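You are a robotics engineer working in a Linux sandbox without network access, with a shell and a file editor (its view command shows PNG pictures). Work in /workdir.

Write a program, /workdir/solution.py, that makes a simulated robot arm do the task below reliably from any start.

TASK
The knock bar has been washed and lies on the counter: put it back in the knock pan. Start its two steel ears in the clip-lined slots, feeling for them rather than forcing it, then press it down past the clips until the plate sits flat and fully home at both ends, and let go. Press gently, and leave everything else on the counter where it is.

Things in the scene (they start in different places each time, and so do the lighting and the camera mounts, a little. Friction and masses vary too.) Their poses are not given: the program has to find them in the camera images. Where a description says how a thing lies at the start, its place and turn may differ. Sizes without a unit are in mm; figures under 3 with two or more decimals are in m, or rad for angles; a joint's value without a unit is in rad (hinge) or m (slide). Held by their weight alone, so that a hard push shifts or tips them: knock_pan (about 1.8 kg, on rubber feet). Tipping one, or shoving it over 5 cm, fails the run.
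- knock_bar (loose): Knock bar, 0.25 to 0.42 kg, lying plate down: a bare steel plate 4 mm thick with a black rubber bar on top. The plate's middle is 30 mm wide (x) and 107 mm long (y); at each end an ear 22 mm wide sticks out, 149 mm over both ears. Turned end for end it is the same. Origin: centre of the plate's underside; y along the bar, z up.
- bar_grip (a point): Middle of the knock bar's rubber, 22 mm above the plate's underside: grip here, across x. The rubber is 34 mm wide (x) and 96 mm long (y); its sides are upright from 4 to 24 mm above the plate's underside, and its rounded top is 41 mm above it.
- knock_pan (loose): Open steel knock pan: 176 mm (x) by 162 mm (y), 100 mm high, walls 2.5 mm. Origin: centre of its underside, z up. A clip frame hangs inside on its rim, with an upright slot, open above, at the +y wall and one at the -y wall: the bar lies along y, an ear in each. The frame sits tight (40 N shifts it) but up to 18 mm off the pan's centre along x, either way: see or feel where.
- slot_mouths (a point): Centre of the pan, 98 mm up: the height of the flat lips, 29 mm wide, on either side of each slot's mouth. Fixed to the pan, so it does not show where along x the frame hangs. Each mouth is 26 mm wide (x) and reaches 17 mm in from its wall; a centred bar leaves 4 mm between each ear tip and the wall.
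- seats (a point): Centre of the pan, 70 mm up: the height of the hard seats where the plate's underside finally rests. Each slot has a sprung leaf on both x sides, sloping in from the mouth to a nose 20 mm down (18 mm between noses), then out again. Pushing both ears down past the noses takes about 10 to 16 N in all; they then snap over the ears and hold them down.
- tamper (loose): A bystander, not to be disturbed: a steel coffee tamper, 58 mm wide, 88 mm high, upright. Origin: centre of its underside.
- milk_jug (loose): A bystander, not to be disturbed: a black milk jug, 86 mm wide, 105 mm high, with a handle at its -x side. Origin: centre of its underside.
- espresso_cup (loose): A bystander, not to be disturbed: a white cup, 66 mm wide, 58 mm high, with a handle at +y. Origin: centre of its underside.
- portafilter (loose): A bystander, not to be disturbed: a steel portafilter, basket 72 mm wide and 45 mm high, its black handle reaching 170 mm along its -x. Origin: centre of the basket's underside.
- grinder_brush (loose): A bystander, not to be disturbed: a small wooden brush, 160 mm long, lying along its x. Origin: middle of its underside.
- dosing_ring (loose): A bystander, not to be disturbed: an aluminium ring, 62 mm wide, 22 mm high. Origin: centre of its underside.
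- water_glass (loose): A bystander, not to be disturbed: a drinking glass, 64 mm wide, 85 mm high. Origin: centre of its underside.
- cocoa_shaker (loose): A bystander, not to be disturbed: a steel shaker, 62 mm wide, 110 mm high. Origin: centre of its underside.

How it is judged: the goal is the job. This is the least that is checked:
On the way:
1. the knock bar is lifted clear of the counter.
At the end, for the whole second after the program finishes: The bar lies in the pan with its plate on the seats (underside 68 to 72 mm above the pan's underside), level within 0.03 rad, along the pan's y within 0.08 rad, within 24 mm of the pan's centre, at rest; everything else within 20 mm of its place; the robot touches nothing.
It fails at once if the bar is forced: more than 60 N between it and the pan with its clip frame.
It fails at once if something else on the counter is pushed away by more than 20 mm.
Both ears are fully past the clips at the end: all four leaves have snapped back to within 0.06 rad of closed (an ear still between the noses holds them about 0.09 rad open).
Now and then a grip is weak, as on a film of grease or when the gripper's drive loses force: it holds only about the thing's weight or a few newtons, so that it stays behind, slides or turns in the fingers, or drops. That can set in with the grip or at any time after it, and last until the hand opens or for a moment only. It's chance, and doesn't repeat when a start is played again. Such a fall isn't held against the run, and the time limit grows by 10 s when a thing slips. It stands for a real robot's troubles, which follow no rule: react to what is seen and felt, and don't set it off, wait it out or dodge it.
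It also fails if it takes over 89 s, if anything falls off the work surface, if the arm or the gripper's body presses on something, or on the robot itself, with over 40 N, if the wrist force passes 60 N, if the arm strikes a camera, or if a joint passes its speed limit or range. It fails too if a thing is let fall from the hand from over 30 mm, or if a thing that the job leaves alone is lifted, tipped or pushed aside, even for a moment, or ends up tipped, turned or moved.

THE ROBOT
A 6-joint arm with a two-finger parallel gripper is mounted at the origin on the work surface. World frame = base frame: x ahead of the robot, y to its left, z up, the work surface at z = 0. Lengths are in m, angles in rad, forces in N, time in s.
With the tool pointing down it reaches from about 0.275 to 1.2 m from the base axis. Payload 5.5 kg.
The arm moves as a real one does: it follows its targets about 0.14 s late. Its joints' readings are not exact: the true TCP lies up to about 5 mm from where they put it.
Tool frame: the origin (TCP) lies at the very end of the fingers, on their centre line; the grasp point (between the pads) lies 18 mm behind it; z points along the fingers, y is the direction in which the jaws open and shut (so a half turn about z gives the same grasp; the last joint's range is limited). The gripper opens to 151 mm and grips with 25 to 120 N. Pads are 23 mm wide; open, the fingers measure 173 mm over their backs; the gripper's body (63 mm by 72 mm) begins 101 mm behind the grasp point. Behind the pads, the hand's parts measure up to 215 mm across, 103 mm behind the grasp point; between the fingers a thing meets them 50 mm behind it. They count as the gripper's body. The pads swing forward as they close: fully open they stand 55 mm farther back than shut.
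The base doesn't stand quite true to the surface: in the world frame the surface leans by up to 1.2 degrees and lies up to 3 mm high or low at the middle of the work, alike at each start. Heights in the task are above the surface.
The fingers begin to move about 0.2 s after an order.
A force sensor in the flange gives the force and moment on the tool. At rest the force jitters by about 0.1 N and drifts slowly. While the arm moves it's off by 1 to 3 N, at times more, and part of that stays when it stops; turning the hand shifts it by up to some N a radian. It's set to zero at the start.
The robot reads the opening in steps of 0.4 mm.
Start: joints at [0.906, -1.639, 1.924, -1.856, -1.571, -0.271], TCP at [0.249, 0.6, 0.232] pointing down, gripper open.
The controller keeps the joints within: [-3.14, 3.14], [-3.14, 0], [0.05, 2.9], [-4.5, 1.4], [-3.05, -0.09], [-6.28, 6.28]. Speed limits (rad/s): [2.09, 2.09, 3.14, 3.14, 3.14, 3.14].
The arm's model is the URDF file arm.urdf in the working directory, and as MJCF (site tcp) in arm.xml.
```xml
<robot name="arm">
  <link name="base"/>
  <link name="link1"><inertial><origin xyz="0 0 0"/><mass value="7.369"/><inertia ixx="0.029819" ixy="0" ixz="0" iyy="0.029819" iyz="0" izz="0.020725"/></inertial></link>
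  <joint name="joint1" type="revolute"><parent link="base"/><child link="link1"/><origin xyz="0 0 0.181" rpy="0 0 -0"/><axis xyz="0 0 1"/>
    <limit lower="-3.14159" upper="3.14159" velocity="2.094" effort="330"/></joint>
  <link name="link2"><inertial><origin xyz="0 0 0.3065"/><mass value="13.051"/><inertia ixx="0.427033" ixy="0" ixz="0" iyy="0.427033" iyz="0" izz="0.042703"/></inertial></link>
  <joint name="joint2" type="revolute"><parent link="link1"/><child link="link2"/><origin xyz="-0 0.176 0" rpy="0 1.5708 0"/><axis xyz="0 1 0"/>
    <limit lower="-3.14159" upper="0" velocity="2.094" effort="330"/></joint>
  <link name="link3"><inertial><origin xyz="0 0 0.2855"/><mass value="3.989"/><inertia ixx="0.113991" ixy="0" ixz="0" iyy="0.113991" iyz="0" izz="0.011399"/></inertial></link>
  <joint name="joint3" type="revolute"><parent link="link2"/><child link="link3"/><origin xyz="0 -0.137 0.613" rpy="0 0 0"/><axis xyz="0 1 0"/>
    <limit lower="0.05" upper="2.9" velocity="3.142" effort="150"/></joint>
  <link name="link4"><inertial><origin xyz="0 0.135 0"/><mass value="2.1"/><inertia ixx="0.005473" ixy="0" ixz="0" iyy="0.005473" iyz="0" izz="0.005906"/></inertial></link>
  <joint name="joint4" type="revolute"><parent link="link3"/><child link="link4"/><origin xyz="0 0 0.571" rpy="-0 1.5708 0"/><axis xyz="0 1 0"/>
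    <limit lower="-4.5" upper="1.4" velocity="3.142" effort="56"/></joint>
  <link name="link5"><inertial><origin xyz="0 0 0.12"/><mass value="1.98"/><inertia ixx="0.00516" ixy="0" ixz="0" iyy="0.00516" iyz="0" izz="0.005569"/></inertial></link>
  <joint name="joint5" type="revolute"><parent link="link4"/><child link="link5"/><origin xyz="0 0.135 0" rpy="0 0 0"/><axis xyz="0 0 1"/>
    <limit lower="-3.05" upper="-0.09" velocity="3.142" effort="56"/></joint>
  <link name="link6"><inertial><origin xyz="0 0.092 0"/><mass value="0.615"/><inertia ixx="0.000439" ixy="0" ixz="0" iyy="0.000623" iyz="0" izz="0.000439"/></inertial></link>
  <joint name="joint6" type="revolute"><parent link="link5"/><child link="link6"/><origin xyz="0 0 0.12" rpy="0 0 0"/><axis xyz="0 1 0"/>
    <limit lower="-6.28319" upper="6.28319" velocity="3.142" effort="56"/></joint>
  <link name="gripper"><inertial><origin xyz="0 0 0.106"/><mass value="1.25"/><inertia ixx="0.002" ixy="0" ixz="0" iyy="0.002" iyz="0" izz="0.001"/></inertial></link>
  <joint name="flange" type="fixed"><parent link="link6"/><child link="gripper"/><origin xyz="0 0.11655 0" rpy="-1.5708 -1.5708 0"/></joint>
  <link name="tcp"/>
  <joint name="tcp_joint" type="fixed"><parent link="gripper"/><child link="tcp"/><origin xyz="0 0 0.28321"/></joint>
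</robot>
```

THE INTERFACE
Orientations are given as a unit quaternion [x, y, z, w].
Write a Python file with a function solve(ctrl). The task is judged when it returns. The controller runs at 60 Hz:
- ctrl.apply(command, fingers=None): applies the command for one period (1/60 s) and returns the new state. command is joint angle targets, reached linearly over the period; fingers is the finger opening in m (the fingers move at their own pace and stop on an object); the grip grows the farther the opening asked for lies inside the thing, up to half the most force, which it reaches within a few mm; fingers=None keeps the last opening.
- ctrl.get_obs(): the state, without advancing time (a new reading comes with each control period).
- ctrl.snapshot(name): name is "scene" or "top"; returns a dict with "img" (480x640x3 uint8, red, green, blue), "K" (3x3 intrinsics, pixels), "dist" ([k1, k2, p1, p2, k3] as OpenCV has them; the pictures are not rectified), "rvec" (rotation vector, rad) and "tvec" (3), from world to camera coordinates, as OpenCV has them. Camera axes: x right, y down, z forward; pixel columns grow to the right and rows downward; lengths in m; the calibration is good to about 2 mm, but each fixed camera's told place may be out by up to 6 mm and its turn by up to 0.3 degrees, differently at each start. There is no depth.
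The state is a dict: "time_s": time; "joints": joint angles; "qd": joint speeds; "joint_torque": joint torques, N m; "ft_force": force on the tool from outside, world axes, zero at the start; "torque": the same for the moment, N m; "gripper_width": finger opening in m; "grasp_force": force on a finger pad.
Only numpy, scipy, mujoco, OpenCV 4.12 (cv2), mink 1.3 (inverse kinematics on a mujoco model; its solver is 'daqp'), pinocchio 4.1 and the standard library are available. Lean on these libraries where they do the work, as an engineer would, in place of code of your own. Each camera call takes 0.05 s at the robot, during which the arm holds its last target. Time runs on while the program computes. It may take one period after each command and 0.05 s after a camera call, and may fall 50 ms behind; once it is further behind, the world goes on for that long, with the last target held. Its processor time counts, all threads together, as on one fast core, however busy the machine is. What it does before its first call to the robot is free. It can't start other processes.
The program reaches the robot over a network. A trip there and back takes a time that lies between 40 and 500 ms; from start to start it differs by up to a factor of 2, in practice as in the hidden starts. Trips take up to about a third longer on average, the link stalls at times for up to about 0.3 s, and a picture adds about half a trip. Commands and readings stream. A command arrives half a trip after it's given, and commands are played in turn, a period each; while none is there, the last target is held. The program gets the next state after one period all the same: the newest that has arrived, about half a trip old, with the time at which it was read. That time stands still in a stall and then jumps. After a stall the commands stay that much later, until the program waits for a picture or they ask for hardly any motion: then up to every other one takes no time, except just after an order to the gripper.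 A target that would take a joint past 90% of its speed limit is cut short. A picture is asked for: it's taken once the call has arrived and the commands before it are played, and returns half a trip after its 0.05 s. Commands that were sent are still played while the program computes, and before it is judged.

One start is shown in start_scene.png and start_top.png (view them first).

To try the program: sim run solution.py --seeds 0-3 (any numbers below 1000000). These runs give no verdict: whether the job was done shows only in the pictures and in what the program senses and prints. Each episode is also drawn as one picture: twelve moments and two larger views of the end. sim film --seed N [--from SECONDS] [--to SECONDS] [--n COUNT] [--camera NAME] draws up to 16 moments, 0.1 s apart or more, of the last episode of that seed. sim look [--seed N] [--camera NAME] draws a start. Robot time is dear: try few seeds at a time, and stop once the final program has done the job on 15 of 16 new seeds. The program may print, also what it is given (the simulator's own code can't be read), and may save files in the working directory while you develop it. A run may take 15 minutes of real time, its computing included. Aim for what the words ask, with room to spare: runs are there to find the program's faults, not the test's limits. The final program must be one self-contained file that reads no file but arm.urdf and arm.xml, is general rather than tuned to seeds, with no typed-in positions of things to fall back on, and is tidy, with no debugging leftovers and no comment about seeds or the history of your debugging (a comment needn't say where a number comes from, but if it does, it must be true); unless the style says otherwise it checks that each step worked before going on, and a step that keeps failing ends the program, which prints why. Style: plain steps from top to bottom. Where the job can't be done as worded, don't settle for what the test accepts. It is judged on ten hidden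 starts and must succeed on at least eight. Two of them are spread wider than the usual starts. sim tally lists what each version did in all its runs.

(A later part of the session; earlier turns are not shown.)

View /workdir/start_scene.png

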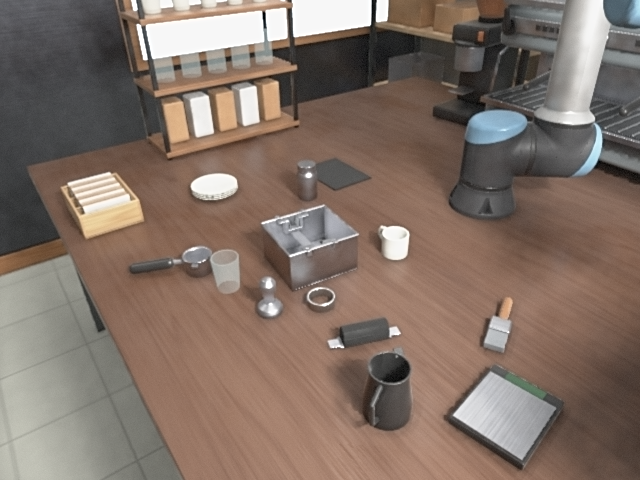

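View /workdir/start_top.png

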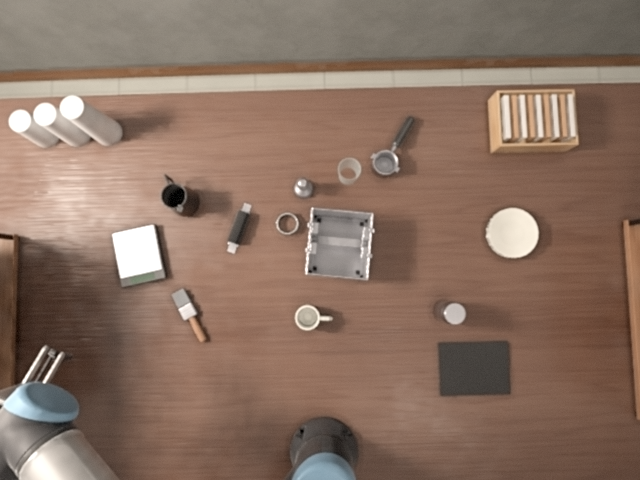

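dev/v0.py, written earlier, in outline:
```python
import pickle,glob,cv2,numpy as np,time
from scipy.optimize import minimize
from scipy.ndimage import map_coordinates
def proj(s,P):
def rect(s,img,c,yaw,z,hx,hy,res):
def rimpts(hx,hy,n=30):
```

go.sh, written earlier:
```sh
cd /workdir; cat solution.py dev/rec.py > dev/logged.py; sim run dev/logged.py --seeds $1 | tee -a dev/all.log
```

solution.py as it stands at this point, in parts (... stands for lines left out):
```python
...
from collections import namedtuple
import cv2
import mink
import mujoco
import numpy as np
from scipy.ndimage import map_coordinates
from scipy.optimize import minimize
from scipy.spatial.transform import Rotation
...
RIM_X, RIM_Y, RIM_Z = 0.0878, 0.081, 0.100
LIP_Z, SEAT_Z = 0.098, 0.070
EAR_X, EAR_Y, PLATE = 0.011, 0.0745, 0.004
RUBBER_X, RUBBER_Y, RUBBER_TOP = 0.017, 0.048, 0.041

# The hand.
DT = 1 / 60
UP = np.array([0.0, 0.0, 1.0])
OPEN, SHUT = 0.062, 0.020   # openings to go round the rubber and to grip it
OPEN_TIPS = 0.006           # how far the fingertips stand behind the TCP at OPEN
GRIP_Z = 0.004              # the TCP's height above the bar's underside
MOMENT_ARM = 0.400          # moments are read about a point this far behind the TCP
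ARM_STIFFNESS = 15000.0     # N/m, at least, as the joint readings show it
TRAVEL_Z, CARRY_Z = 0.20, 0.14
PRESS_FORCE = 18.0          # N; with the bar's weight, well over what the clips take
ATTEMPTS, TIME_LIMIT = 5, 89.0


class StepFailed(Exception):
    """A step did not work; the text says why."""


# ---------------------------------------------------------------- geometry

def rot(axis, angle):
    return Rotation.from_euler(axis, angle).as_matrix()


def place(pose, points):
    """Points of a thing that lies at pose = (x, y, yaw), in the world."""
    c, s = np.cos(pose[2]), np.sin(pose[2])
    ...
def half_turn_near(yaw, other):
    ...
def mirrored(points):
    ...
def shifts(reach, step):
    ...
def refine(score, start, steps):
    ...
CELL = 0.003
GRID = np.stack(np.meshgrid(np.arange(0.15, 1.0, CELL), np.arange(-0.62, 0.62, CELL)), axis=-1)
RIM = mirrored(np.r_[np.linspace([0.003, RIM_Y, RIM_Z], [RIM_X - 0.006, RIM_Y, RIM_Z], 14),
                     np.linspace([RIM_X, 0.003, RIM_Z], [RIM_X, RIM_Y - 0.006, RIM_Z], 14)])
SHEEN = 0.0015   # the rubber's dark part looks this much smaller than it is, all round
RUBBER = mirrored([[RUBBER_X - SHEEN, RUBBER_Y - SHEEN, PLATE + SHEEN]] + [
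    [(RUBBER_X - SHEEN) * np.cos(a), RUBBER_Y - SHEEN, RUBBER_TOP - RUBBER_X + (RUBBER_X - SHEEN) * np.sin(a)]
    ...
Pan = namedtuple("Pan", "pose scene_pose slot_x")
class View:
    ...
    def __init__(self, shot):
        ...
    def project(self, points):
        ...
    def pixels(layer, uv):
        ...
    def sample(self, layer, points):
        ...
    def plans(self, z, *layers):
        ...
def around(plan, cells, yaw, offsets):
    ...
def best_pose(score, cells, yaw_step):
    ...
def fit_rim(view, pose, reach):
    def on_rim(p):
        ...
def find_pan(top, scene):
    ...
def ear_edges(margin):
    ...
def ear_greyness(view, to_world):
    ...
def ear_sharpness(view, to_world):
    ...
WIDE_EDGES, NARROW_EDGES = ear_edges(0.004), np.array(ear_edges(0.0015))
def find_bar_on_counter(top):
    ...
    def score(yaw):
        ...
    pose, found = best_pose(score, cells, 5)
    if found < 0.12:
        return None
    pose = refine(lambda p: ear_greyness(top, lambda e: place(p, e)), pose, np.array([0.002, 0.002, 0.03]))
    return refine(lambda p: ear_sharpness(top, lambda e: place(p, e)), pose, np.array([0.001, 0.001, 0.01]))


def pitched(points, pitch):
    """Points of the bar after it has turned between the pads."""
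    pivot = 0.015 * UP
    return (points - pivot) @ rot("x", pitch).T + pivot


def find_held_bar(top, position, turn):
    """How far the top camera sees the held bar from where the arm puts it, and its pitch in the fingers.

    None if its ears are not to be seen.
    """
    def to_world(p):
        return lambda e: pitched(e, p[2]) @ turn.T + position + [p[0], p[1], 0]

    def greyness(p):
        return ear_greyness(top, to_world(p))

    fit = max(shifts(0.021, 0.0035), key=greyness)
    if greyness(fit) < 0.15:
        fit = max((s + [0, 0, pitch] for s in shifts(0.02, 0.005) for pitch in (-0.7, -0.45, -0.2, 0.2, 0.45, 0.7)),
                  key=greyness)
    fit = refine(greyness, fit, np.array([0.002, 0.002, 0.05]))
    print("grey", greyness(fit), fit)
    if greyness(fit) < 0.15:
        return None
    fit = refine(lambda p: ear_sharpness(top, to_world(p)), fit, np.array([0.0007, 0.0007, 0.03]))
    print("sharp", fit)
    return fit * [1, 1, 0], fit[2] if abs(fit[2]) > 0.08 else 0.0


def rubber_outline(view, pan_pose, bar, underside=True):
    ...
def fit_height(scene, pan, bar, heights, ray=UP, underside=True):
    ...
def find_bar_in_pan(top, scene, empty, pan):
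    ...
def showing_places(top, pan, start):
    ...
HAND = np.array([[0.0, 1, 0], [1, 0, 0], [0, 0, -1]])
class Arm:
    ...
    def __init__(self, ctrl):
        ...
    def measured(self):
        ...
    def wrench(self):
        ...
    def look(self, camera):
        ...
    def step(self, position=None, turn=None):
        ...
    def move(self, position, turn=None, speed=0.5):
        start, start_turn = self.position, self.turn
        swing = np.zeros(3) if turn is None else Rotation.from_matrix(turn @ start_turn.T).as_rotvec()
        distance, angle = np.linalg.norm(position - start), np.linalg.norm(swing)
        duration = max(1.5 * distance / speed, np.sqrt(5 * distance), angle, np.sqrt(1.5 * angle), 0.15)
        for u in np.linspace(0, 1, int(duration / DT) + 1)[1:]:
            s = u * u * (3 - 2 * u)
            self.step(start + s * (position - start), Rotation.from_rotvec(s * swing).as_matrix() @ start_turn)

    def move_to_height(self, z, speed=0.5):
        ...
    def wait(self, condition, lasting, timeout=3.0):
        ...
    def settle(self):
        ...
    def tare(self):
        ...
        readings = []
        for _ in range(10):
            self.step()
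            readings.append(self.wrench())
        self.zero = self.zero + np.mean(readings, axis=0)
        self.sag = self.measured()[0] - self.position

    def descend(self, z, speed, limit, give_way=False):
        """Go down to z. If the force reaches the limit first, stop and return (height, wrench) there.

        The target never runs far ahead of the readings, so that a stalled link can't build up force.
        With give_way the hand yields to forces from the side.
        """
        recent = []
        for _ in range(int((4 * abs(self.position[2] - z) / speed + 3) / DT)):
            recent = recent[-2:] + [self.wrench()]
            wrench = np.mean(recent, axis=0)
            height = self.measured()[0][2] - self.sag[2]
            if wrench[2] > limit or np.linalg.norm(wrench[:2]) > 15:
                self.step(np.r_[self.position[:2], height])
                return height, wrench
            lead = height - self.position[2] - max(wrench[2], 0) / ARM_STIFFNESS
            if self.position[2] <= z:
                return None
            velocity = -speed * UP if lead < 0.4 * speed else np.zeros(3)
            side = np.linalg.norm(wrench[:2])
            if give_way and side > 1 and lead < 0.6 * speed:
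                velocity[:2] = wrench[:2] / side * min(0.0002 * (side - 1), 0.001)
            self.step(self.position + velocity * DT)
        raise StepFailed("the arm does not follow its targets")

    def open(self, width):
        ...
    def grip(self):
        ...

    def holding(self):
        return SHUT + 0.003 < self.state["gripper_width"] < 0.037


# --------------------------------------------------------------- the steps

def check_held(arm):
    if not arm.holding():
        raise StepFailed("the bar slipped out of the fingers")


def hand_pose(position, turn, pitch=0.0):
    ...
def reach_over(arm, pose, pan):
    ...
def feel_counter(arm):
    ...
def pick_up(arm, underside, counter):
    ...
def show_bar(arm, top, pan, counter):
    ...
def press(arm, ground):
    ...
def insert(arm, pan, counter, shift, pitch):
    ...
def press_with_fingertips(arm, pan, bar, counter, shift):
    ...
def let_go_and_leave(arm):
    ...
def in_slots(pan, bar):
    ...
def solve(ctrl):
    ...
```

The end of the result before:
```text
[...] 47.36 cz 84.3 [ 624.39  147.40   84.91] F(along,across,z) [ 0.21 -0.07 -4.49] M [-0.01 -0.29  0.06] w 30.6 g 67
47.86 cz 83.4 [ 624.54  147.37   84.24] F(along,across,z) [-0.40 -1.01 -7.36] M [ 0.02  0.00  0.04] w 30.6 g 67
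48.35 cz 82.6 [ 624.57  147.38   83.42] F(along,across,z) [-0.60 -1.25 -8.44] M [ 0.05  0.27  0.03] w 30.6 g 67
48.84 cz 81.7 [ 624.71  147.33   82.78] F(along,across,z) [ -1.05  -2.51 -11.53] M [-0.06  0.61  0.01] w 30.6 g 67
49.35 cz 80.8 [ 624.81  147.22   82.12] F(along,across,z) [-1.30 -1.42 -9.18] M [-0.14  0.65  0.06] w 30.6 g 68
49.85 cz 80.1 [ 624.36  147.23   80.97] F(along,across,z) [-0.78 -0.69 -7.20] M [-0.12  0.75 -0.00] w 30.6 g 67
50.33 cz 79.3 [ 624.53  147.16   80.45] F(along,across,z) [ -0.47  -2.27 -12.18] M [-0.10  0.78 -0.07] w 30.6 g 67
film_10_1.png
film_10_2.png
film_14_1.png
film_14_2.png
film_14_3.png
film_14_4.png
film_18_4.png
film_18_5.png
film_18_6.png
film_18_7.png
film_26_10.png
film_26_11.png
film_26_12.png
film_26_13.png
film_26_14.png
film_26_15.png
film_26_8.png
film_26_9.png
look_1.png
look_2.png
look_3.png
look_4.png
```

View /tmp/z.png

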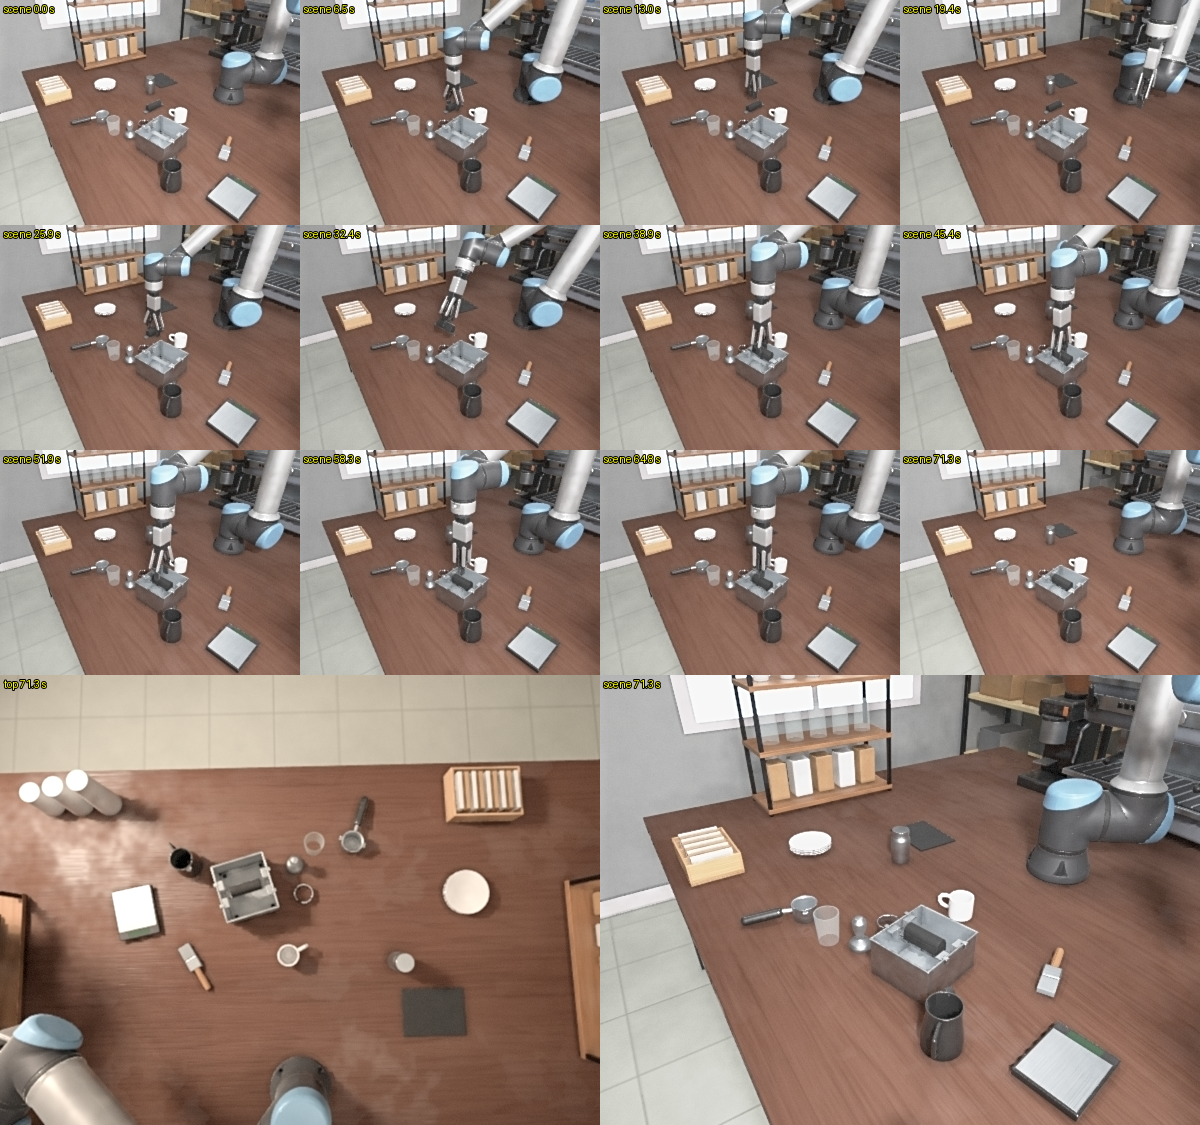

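```bash
cd /workdir; mkdir -p looks; time for s in $(seq 100 159); do f=$(sim look --seed $s --camera top | awk '{print $2}'); mv $f looks/t_$s.png; done; ls looks | wc -l
cat > dev/v4.py <<'E'
import sys;sys.path.insert(0,'.')
import solution as S
from solution import *
import pickle,glob,time
np.set_printoptions(precision=3,suppress=True,linewidth=200)
D=[pickle.load(open(f,'rb'))['top'] for f in sorted(glob.glob('data/cap*'))]
cal=dict(D[0]);cal['rvec']=np.mean([d['rvec'] for d in D],0);cal['tvec']=np.mean([d['tvec'] for d in D],0)
sc=[];bp=S.best_pose
def spy(*a):
    r=bp(*a);sc.append(r[1]);return r
S.best_pose=spy
A=[];B=[]
from v0 import rect
for f in sorted(glob.glob('looks/t_*')):
    img=cv2.imread(f);cal['img']=img[...,::-1];v=View(cal);sc.clear()
    pan=find_pan(v,v);b=find_bar_on_counter(v);pl=showing_places(v,pan,b)
    print(f[8:11],pan.pose,round(pan.slot_x,4),b,np.array(sc),round(v.wood,2),len(pl),(rot('z',-pan.pose[2])@(pl[0][0]-pan.pose))[:2])
    a=rect(cal,img,b,b[2],.004,.11,.1,.0012);cv2.rectangle(a,(92-35,83-10),(92+35,83+10),(0,255,0));A.append(a)
    a=rect(cal,img,pan.pose,pan.pose[2],.1,.11,.1,.0012);x=int(round(91.7+pan.slot_x/.0012));cv2.line(a,(x,0),(x,200),(0,255,0));B.append(a)
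for n,I in(('a',A),('b',B)):cv2.imwrite(f'/tmp/{n}.png',np.vstack([np.hstack(I[i:i+10]) for i in range(0,60,10)]))
E
python3 dev/v4.py
```

View /tmp/a.png

View /tmp/b.png

```text
60
100 [ 0.477 -0.117 -0.432] -0.0115 [0.587 0.23  1.133] [14.594  0.303] 0.26 3 [0.05  0.175]
101 [0.52  0.28  0.081] -0.0097 [ 0.595 -0.196 -0.358] [19.211  0.41 ] 0.29 3 [-0.  -0.2]
102 [ 0.514 -0.05  -0.172] -0.0092 [ 0.571  0.24  -1.202] [15.712  0.342] 0.28 3 [0.075 0.2  ]
103 [0.574 0.29  0.385] -0.002 [ 0.459 -0.32  -1.268] [17.949  0.315] 0.3 3 [-0.1 -0.2]
104 [ 0.617 -0.047 -0.376] 0.0118 [0.432 0.224 1.489] [15.788  0.475] 0.28 3 [-0.1  0.2]
105 [ 0.61  -0.276 -0.003] -0.0077 [0.569 0.173 0.33 ] [14.383  0.33 ] 0.24 3 [-0.175  0.05 ]
106 [0.692 0.068 0.007] -0.0152 [ 0.61  -0.29  -1.284] [21.735  0.49 ] 0.29 3 [-0.15 -0.05]
107 [ 0.648 -0.247  0.238] 0.011 [ 0.538  0.144 -1.025] [16.866  0.49 ] 0.31 3 [-0.025  0.2  ]
108 [ 0.608 -0.15  -0.175] 0.0048 [0.593 0.131 1.063] [17.637  0.49 ] 0.29 3 [-0.125  0.1  ]
109 [ 0.635  0.24  -0.178] 0.018 [ 0.451 -0.199 -1.588] [17.082  0.458] 0.24 3 [-0.025 -0.2  ]
110 [0.588 0.273 0.016] -0.0015 [ 0.657 -0.159 -0.741] [15.947  0.366] 0.28 3 [-0.05 -0.2 ]
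111 [ 0.438 -0.163  0.181] -0.0112 [0.626 0.153 0.941] [16.902  0.418] 0.28 3 [0.1   0.175]
112 [ 0.489 -0.182 -0.488] 0.0085 [ 0.476  0.213 -0.454] [18.981  0.361] 0.34 3 [-0.075  0.175]
113 [ 0.397 -0.186  0.117] 0.0075 [ 0.517  0.099 -1.412] [16.88   0.379] 0.27 3 [ 0.175 -0.   ]
114 [0.509 0.134 0.2  ] -0.0145 [ 0.608 -0.24  -0.97 ] [17.53   0.433] 0.29 3 [-0.  -0.2]
115 [0.581 0.251 0.35 ] -0.0025 [ 0.643 -0.121  1.043] [16.913  0.452] 0.31 3 [-0.  -0.2]
116 [ 0.486 -0.222  0.477] -0.0007 [ 0.561  0.148 -0.919] [15.695  0.187] 0.28 3 [0.175 0.075]
117 [ 0.459 -0.173 -0.129] 0.0018 [0.46  0.152 0.041] [20.988  0.342] 0.29 3 [0.05 0.2 ]
118 [ 0.667  0.103 -0.246] 0.0135 [ 0.539 -0.264  0.948] [16.941  0.473] 0.3 3 [-0.025 -0.2  ]
119 [ 0.658 -0.291 -0.341] 0.0165 [0.469 0.134 0.318] [11.037  0.477] 0.3 3 [-0.15   0.025]
120 [ 0.668 -0.184  0.176] 0.0055 [ 0.556  0.188 -1.552] [18.998  0.439] 0.29 3 [-0.15  0.05]
121 [ 0.59  -0.293  0.099] -0.017 [ 0.474  0.158 -1.414] [16.873  0.275] 0.29 3 [-0.025  0.2  ]
122 [ 0.646 -0.223 -0.262] 0.015 [ 0.497  0.201 -1.145] [15.054  0.312] 0.26 3 [-0.15   0.025]
123 [ 0.384  0.191 -0.311] 0.0138 [ 0.539 -0.303  1.169] [15.636  0.356] 0.27 3 [ 0.175 -0.05 ]
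124 [0.601 0.261 0.26 ] -0.005 [ 0.616 -0.096  0.34 ] [19.606  0.408] 0.3 3 [-0.125 -0.175]
125 [ 0.665 -0.13  -0.289] -0.0137 [0.612 0.32  0.516] [15.699  0.23 ] 0.25 3 [-0.15  0.05]
126 [ 0.569 -0.172  0.493] -0.014 [0.408 0.213 1.194] [18.977  0.431] 0.28 3 [0.075 0.2  ]
127 [ 0.461 -0.254  0.403] -0.016 [0.537 0.221 0.747] [19.527  0.441] 0.29 3 [0.125 0.175]
128 [ 0.457  0.249 -0.081] -0.0035 [ 0.598 -0.131  1.399] [17.501  0.437] 0.26 3 [ 0.125 -0.175]
129 [0.603 0.217 0.424] -0.0082 [ 0.435 -0.278  0.713] [18.532  0.49 ] 0.29 3 [-0.15  -0.075]
130 [ 0.563  0.109 -0.102] -0.0177 [ 0.438 -0.304 -1.156] [17.055  0.481] 0.27 3 [-0.025 -0.175]
131 [ 0.541 -0.17  -0.357] 0.0138 [ 0.525  0.138 -0.766] [18.341  0.345] 0.28 3 [-0.025  0.2  ]
132 [0.456 0.238 0.412] -0.0072 [ 0.473 -0.257  0.703] [22.438  0.474] 0.31 3 [-0.05 -0.2 ]
133 [ 0.495 -0.25   0.094] 0.0038 [ 0.619  0.222 -0.208] [19.658  0.23 ] 0.27 3 [0.05 0.2 ]
134 [0.611 0.165 0.295] -0.0057 [ 0.475 -0.23  -1.   ] [18.654  0.315] 0.29 3 [-0.15  -0.175]
135 [ 0.642 -0.135  0.505] 0.0035 [ 0.397  0.22  -0.699] [17.781  0.208] 0.25 3 [-0.025  0.2  ]
136 [ 0.413 -0.219 -0.116] 0.0103 [0.594 0.114 0.547] [16.007  0.249] 0.29 3 [0.125 0.175]
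137 [ 0.594 -0.212  0.15 ] -0.0002 [ 0.434  0.118 -1.08 ] [16.291  0.407] 0.27 3 [-0.   0.2]
138 [ 0.437 -0.096  0.46 ] 0.0053 [0.561 0.259 0.863] [15.535  0.243] 0.27 3 [0.175 0.125]
139 [ 0.414 -0.092 -0.45 ] 0.009 [0.525 0.25  0.073] [14.498  0.225] 0.3 3 [-0.125  0.2  ]
140 [ 0.463 -0.273 -0.269] 0.017 [0.559 0.274 1.473] [18.072  0.421] 0.3 3 [0.025 0.2  ]
141 [ 0.573  0.19  -0.314] 0.0098 [ 0.437 -0.139  0.019] [21.028  0.394] 0.27 3 [-0.175 -0.05 ]
142 [0.604 0.137 0.478] -0.0015 [ 0.473 -0.203  0.321] [16.142  0.422] 0.33 3 [-0.075 -0.2  ]
143 [ 0.478 -0.207  0.172] -0.014 [0.466 0.183 0.86 ] [15.747  0.386] 0.3 3 [0.1   0.175]
144 [ 0.493  0.183 -0.379] -0.0125 [ 0.579 -0.236  0.533] [15.679  0.321] 0.3 3 [ 0.1   -0.175]
145 [ 0.552 -0.266 -0.273] 0.0155 [0.455 0.273 0.518] [17.063  0.441] 0.3 3 [-0.1  0.2]
146 [ 0.599 -0.178 -0.158] -0.0152 [ 0.503  0.088 -0.492] [18.331  0.257] 0.31 3 [-0.05  0.2 ]
147 [0.567 0.231 0.072] -0.0147 [ 0.441 -0.204  1.124] [19.669  0.49 ] 0.25 3 [-0.075 -0.2  ]
148 [0.468 0.31  0.204] 0.006 [ 0.496 -0.182  1.432] [20.835  0.37 ] 0.32 3 [-0.  -0.2]
149 [ 0.506 -0.278  0.227] -0.001 [0.517 0.04  0.78 ] [15.111  0.485] 0.26 3 [0.125 0.15 ]
150 [ 0.49  -0.053 -0.181] -0.0072 [ 0.563  0.231 -1.526] [18.794  0.417] 0.26 3 [0.175 0.05 ]
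151 [0.481 0.267 0.171] -0.0012 [ 0.547 -0.218  0.696] [12.669  0.267] 0.25 3 [-0.  -0.2]
152 [0.465 0.09  0.074] 0.0053 [ 0.423 -0.205  0.076] [18.452  0.393] 0.27 3 [ 0.05 -0.2 ]
153 [ 0.551 -0.12   0.348] -0.0172 [ 0.407  0.17  -0.984] [16.59   0.314] 0.3 3 [0.05  0.175]
154 [ 0.548 -0.196 -0.309] -0.0102 [ 0.629  0.246 -0.689] [17.781  0.475] 0.27 3 [0.075 0.175]
155 [ 0.43  -0.127  0.141] -0.0067 [0.574 0.172 0.352] [16.987  0.467] 0.29 3 [0.1   0.175]
156 [ 0.434  0.284 -0.394] -0.0147 [ 0.615 -0.244 -0.96 ] [18.14   0.479] 0.3 3 [ 0.175 -0.05 ]
157 [ 0.535  0.168 -0.302] 0.004 [ 0.594 -0.118 -1.643] [19.979  0.379] 0.33 3 [-0.175 -0.025]
158 [0.541 0.124 0.104] 0.0133 [ 0.519 -0.19  -0.838] [18.882  0.301] 0.28 3 [-0.075 -0.175]
159 [ 0.636  0.092 -0.189] -0.006 [ 0.496 -0.241  0.633] [15.03   0.405] 0.29 3 [-0.1   -0.175]

real	6m41.818s
user	0m4.677s
sys	0m2.016s
```

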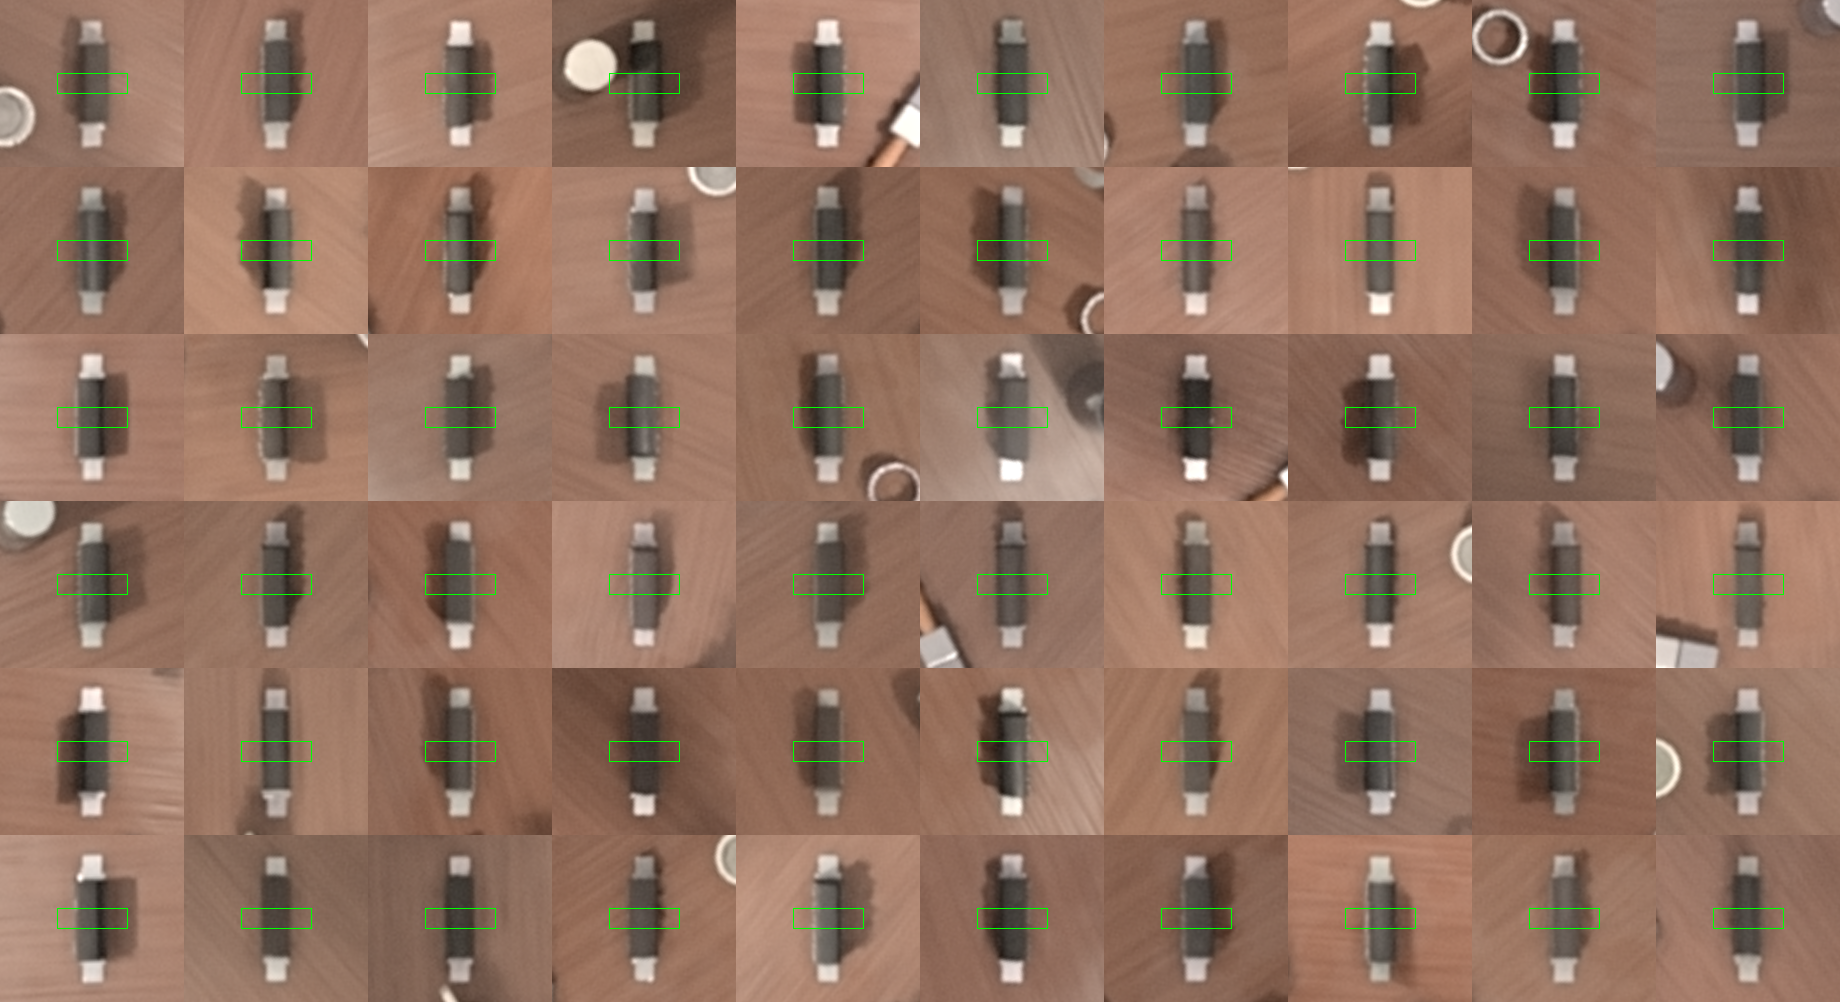

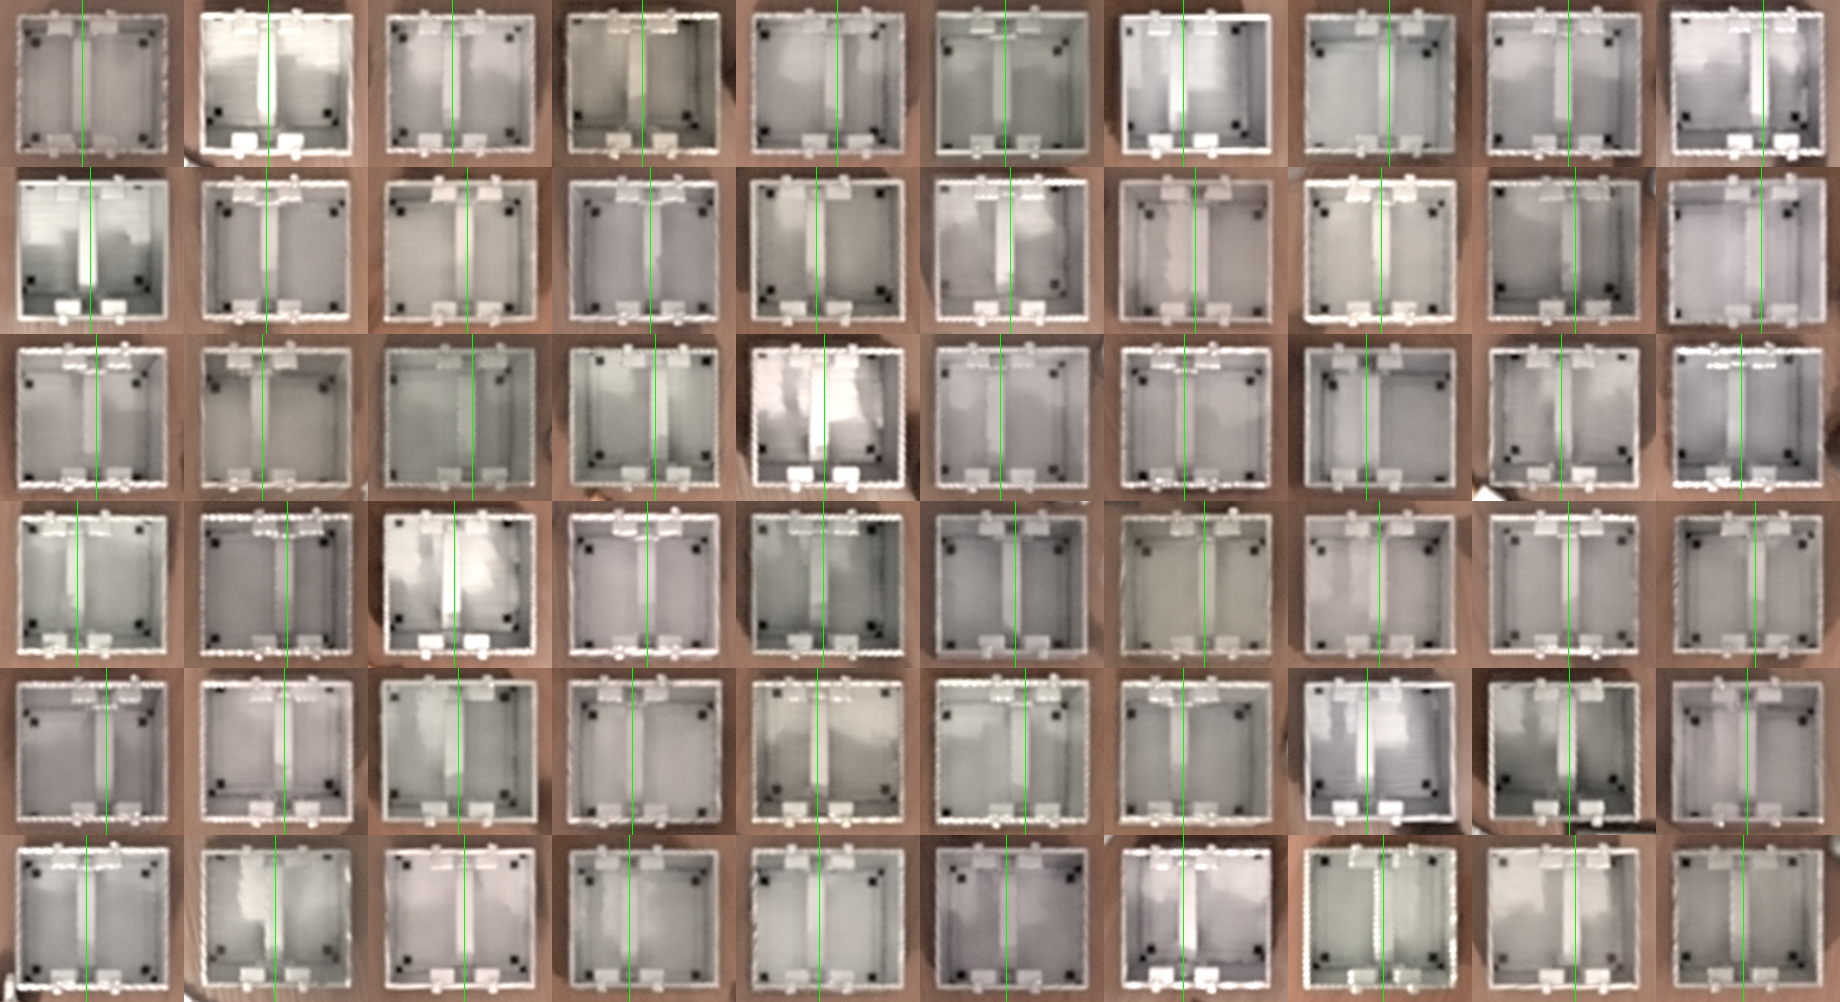

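```bash
cd /workdir; python3 - <<'E'
s=open('solution.py').read()
def rep(a,b,n=1):
    global s
    assert s.count(a)>=1,a
    s=s.replace(a,b)
rep('OPEN, SHUT = 0.062, 0.020 ','OPEN, SHUT = 0.060, 0.020 ')
rep('GRIP_Z = 0.004 ','KNUCKLES = (OPEN / 2 + 0.033, 0.024)   # half sizes, across and along the bar, of the hand\'s widest part\nGRIP_Z = 0.004 ')
rep('PRESS_FORCE = 18.0          # N; with the bar\'s weight, well over what the clips take\n','''
# Forces of the press, N. With the bar's weight, HOME_FORCE and END_FORCE exceed what the clips take.
FEEL_FORCE, HOME_FORCE, END_FORCE, MOST_FORCE = 9.0, 18.0, 7.0, 25.0

''')
rep('''def pitched(''','''def choose_grip(top, pose):
    """Where to grip a bar on the counter, (across, along) from its middle, to keep clear of its neighbours."""
    box = mirrored([[RUBBER_X + 0.009, EAR_Y + 0.009, z] for z in (0, RUBBER_TOP)])
    occupied = (top.warm < 0.7 * top.wood).astype(np.uint8)
    cv2.fillConvexPoly(occupied, cv2.convexHull(np.rint(top.project(place(pose, box))).astype(np.int32)), 0)
    spots = np.concatenate([shifts(0.1, 0.003) + z * UP for z in (0.07, 0.11)])
    taken = spots[top.sample(occupied, place(pose, spots)) > 0.6, :2]

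    def merit(grip):
        gaps = np.abs(taken - grip) - KNUCKLES
        clear = np.linalg.norm(np.maximum(gaps, 0), axis=1) + np.minimum(gaps.max(axis=1), 0)
        return clear.min(initial=0.014) - 0.3 * abs(grip[0]) - 0.1 * abs(grip[1])
    return max(((x, y) for x in np.linspace(-0.005, 0.005, 5) for y in np.linspace(-0.021, 0.021, 7)), key=merit)


def pitched(''')
rep('''    def descend(self, z, speed, limit, give_way=False):
        """Go down to z. If the force reaches the limit first, stop and return (height, wrench) there.
''','''    def descend(self, z, speed, enough, give_way=False):
        """Go down to z. If enough(wrench) holds before that, stop and return (height, wrench) there.
''')
rep('if wrench[2] > limit or','if enough(wrench) or')
rep('np.sqrt(5 * distance), angle,','np.sqrt(5 * distance), 1.3 * angle,')
s=s[:s.index('def check_held')]
s+='''# How the bar sits in the hand: where along it the grip is, how far it has turned between the pads,
# and the shift between where the arm puts it and where the top camera sees it.
Hold = namedtuple("Hold", "along pitch shift")


def check_held(arm):
    if not arm.holding():
        raise Slipped("the bar slipped out of the fingers")


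def hand_pose(position, turn, hold):
    """Where the hand goes for the top camera to see the bar at this pose."""
    tcp = position - hold.shift + turn @ (pitched(GRIP_Z * UP, -hold.pitch) + [0, hold.along, 0])
    return tcp, turn @ rot("x", -hold.pitch) @ HAND


def reach_over(arm, pose, grip=(0.0, 0.0)):
    """Bring the open hand over a bar at pose = (x, y, yaw)."""
    arm.fingers = OPEN
    arm.move(place(pose, [*grip, TRAVEL_Z]), rot("z", pose[2]) @ HAND)
    arm.open(OPEN)


def feel_counter(arm):
    """Lower the fingers round the bar until their tips touch the counter; return its height."""
    arm.move_to_height(0.009 - OPEN_TIPS, speed=0.25)
    arm.tare()
    contact = arm.descend(-0.015 - OPEN_TIPS, 0.0016, lambda wrench: wrench[2] > 2)
    if contact is None:
        raise StepFailed("the counter is not to be felt")
    return contact[0] + OPEN_TIPS


def pick_up(arm, underside, counter):
    """Grip the bar, whose underside is at the given height, and lift it."""
    arm.move_to_height(underside + GRIP_Z, speed=0.1)
    arm.settle()
    if not arm.grip():
        arm.open(OPEN)
        if not arm.grip():
            raise StepFailed("the fingers get no firm grip on the bar")
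    arm.move_to_height(counter + CARRY_Z + GRIP_Z, speed=0.25)
    check_held(arm)


def show_bar(arm, places, counter, along):
    """Show the held bar to the top camera, at the first of the places where it is seen; return its Hold."""
    start = arm.position, arm.turn
    for position, turn in places:
        arm.move(*hand_pose(position + counter * UP, turn, Hold(along, 0.0, np.zeros(3))), speed=0.4)
        arm.settle()
        check_held(arm)
        seen = find_held_bar(arm.look("top"), position, turn)
        if seen is not None:
            return Hold(along, *seen)
    arm.move(*start, speed=0.4)
    arm.tare()
    check_held(arm)
    arm.descend(counter - 0.005, 0.012, lambda wrench: wrench[2] > 4)
    raise StepFailed("the held bar is not to be seen, so it was put down again")


def press(arm, pan, ground, along=0.0):
    """Push the bar down the slots. Return True if it is home, False if it stops at the mouths.

    ground is the TCP's height that would put the bar's underside on the counter.
    """
    across, lengthwise, _ = rot("z", pan.pose[2]).T
    lever = MOMENT_ARM * arm.turn[:, 2] - along * lengthwise

    def on_both_seats(wrench):
        moment = (wrench[3:] - np.cross(lever, wrench[:3])) @ across
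        lighter_end = (wrench[2] - abs(moment) / (EAR_Y - 0.006)) / 2
        return wrench[2] > HOME_FORCE and lighter_end > END_FORCE

    def enough(wrench):
        return on_both_seats(wrench) or wrench[2] > MOST_FORCE

    if arm.descend(ground + LIP_Z - 0.007, 0.004, lambda wrench: wrench[2] > FEEL_FORCE, give_way=True):
        return False
    contact = (arm.descend(ground + SEAT_Z + 0.009, 0.004, enough, give_way=True)
               or arm.descend(ground + SEAT_Z - 0.010, 0.0018, enough, give_way=True))
    if contact is None:
        raise Slipped("the bar gives way in the fingers instead of meeting the seats")
    height, wrench = contact
    if height > ground + SEAT_Z + 0.014:
        return False
    print("seat", height - ground, wrench)
    if not on_both_seats(wrench):
        raise StepFailed("the bar does not bear evenly on both seats")
    return True


def insert(arm, pan, counter, hold):
    """Carry the bar over the slots, feel for them and press it home."""
    hover = RIM_Z + 0.028
    level = rot("z", pan.pose[2])
    position, turn = hand_pose(place(pan.pose, [pan.slot_x, 0, counter + hover]), level, hold)
    ground = position[2] - hover
    arm.move(position, turn, speed=0.3)
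    arm.settle()
    check_held(arm)

    # The bar may have slid down in the fingers, or the pan may stand higher than where the bar lay.
    seen = fit_height(arm.look("scene"), pan, np.array([pan.slot_x, 0, 0, hover]),
                      np.arange(hover - 0.026, hover + 0.008, 0.001))[3]
    print("hover", seen - hover)
    ground += max(hover - seen - 0.003, 0)

    for aside in (0, 0.003, -0.003, 0.006, -0.006):
        arm.move_to_height(ground + LIP_Z + 0.009, speed=0.1)
        arm.move(np.r_[position[:2], arm.position[2]] + aside * level[:, 0])
        arm.tare()
        check_held(arm)
        if press(arm, pan, ground, hold.along):
            return
        print("The ears stopped on the lips.")
    raise StepFailed("the ears do not find the slots")


def press_with_fingertips(arm, pan, bar, counter, shift):
    """Press home, with the shut fingers on its rubber, a bar that already sits in the slots."""
    ground = counter + RUBBER_TOP
    arm.fingers = 0.0
    arm.move(place(pan.pose, [pan.slot_x, 0, TRAVEL_Z]) - shift, rot("z", pan.pose[2] - np.pi / 2) @ HAND)
    arm.open(0.0)
    arm.move_to_height(ground + bar[3] + 0.016, speed=0.15)
    arm.tare()
    return press(arm, pan, ground)


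def let_go_and_leave(arm):
    if arm.fingers == SHUT:
        arm.open(0.052)
    arm.move_to_height(TRAVEL_Z, speed=0.25)
    arm.move(*arm.home)
    arm.settle()


def in_slots(pan, bar):
    if bar is None:
        return False
    x, y, yaw, z = bar
    return abs(x - pan.slot_x) < 0.005 and abs(y) < 0.01 and abs(yaw) < 0.06 and SEAT_Z - 0.012 < z < LIP_Z - 0.003


def do_job(arm):
    empty, counter, hold = None, 0.0, Hold(0.0, 0.0, np.zeros(3))
    felt_home = blocked = False
    deadline = TIME_LIMIT

    for attempt in range(1, ATTEMPTS + 2):
        # 1. Look, with the arm out of the way.
        top, scene = arm.look("top"), arm.look("scene")
        pan = find_pan(top, scene)
        in_pan = find_bar_in_pan(top, scene, empty, pan) if empty else None
        empty = empty or top
        print("look", arm.state["time_s"], pan, in_pan)
        if felt_home and in_slots(pan, in_pan) and in_pan[3] < SEAT_Z + 0.010:
            return
        if attempt > ATTEMPTS or arm.state["time_s"] > deadline - 18:
            raise StepFailed("the bar is not known to be home, and no time or attempt is left")
        lying = find_bar_on_counter(top) if in_pan is None else None
        if lying is None and (in_pan is None or in_pan[3] < SEAT_Z - 0.012):
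            raise StepFailed("the bar is not to be seen lying anywhere that it can be gripped")

        felt_home = False
        try:
            if in_slots(pan, in_pan) and not blocked:
                # An earlier attempt left it in the slots: only the press remains.
                felt_home = press_with_fingertips(arm, pan, in_pan, counter, hold.shift)
                blocked = not felt_home
            else:
                # 2. Pick it up, from the counter or from where it fell on the pan.
                blocked = False
                if in_pan is None:
                    lying[2] = half_turn_near(lying[2], pan.pose[2])
                    grip = choose_grip(top, lying)
                    reach_over(arm, lying, grip)
                    counter = feel_counter(arm)
                    print("counter", counter, lying, grip)
                    pick_up(arm, counter, counter)
                else:
                    x, y, _ = place(pan.pose, [in_pan[0], in_pan[1], 0]) - hold.shift
                    grip = (0.0, 0.0)
                    reach_over(arm, (x, y, pan.pose[2] + in_pan[2]))
                    pick_up(arm, counter + in_pan[3], counter)
                # 3. See how it sits in the hand.
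                hold = show_bar(arm, showing_places(top, pan, arm.position), counter, grip[1])
                # 4. Feel for the slots and press it home.
                insert(arm, pan, counter, hold)
                felt_home = True
        except StepFailed as why:
            print(f"Attempt {attempt}: {why}.")
            deadline += SLIP_TIME if isinstance(why, Slipped) else 0
        # 5. Let go.
        let_go_and_leave(arm)


def solve(ctrl):
    try:
        do_job(Arm(ctrl))
        print("Done: the bar was felt to meet both seats, and is seen there.")
    except StepFailed as why:
        print(f"Stopped: {why}.")
'''
rep('ATTEMPTS, TIME_LIMIT = 5, 89.0','ATTEMPTS, TIME_LIMIT, SLIP_TIME = 5, 89.0, 10.0')
rep('''says why."""
''','''says why."""


class Slipped(StepFailed):
    """The grip gave way."""
''')
rep('''    """How far the top camera sees the held bar from where the arm puts it, and its pitch in the fingers.''','''    """The held bar's pitch in the fingers, and how far the top camera sees it from where the arm puts it.''')
rep("return fit * [1, 1, 0], fit[2] if abs(fit[2]) > 0.08 else 0.0","return (fit[2] if abs(fit[2]) > 0.08 else 0.0), fit * [1, 1, 0]   # a smaller pitch is lost in the noise")
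open('solution.py','w').write(s)
t=open('dev/v4.py').read()
t=t.replace("    print(f[8:11]","    g=choose_grip(v,b)\n    if np.any(np.abs(g)>1e-6):print(f[8:11],np.array(g))\n    0 and print(f[8:11]")
open('dev/v4.py','w').write(t)
E
python3 dev/v4.py
cat > dev/inject.py <<'E'

_inner = solve
def solve(ctrl):
    class P:
        shots=0; t0=None; on=False; done=False; n=0
        def apply(s,c,fingers=None):
            if fingers==SHUT and not s.done:
                s.n+=1
                if not s.on and TRIG(s): s.on=True; print('INJECT',ctrl.get_obs()['time_s'])
                if s.on: fingers=0.0345
            elif s.on: s.on=False; s.done=True
            return ctrl.apply(c,fingers)
        def get_obs(s): return ctrl.get_obs()
        def snapshot(s,n): s.shots+=1; return ctrl.snapshot(n)
    _inner(P())
E
cat > dev/inj.sh <<'E'
cd /workdir; (cat solution.py; echo "TRIG=lambda s: $2"; cat dev/inject.py dev/rec.py) > dev/injected.py; sim run dev/injected.py --seeds $1 | tee -a dev/inj.log
E
bash dev/go.sh 103; bash dev/inj.sh 20 "s.shots==3"
```

```text
103 [0.005 0.021]
104 [-0.005 -0.021]
108 [0.    0.021]
129 [0.002 0.021]
145 [-0.005 -0.021]
seed 103: stopped at 5.28 s: the arm or the gripper's body pressed on something with over 40 N (gripper body on cocoa_shaker_c2) (5.28 s, 0.12 s of it while the program computed)
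  peaks (forces smoothed over 0.04 s; joint_speed as a share of its limit): {'wrist_N': 52.17, 'joint_speed': 0.79}
  printed:
    look 0.0 Pan(pose=array([0.5578, 0.286 , 0.357 ]), scene_pose=array([0.5592, 0.2746, 0.3541]), slot_x=np.float64(-0.002249999999999981)) None
    data/run_217540101.pkl
seed 103 drawn, picture: /workdir/pics/film_27_103.png
1 run
seed 20: stopped at 89.00 s: out of time (89.0 s, 0.4 s of it while the program computed)
  peaks (forces smoothed over 0.04 s; joint_speed as a share of its limit): {'wrist_N': 20.25, 'joint_speed': 0.65}
  printed:
    look 0.0 Pan(pose=array([0.4777, 0.1701, 0.0205]), scene_pose=array([0.4797, 0.1746, 0.0123]), slot_x=np.float64(-0.0014999999999999805)) None
    counter 0.0021406425657317044 [ 0.4617 -0.3104 -1.1388] (np.float64(0.0), np.float64(0.0))
    grey 0.4325230884793308 [-0.      0.0001  0.0002]
    sharp [-0.0012  0.0004  0.0379]
    INJECT 16.5333
    hover -0.005999999999999978
    Attempt 1: the bar gives way in the fingers instead of meeting the seats.
    in pan 0.9087355
    look 48.4583 Pan(pose=array([0.4777, 0.1704, 0.024 ]), scene_pose=array([0.4796, 0.1748, 0.0122]), slot_x=np.float64(-0.0014999999999999805)) [-0.0038 -0.0082  0.031   0.085 ]
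    seat 0.08032788068553691 [-2.7908 -0.2528 18.0734 -0.3791  1.1022 -0.0267]
    in pan 0.90787137
    look 62.1083 Pan(pose=array([0.4776, 0.1703, 0.0239]), scene_pose=array([0.4796, 0.1747, 0.0124]), slot_x=np.float64(-0.0014999999999999805)) [-0.0037 -0.0081  0.0328  0.085 ]
    seat 0.08040300603590571 [-2.6431 -0.4707 18.0387 -0.3977  1.1049 -0.025 ]
    in pan 0.91495615
    look 75.95 Pan(pose=array([0.4776, 0.1702, 0.0224]), scene_pose=array([0.4796, 0.1747, 0.0124]), slot_x=np.float64(-0.0014999999999999805)) [-0.0037 -0.0079  0.0369  0.085 ]
    seat 0.08038830308414562 [-2.4981 -0.5608 18.1557 -0.401   1.1124 -0.0214]
    data/run_217946617.pkl
seed 20 drawn, picture: /workdir/pics/film_28_20.png
1 run
```

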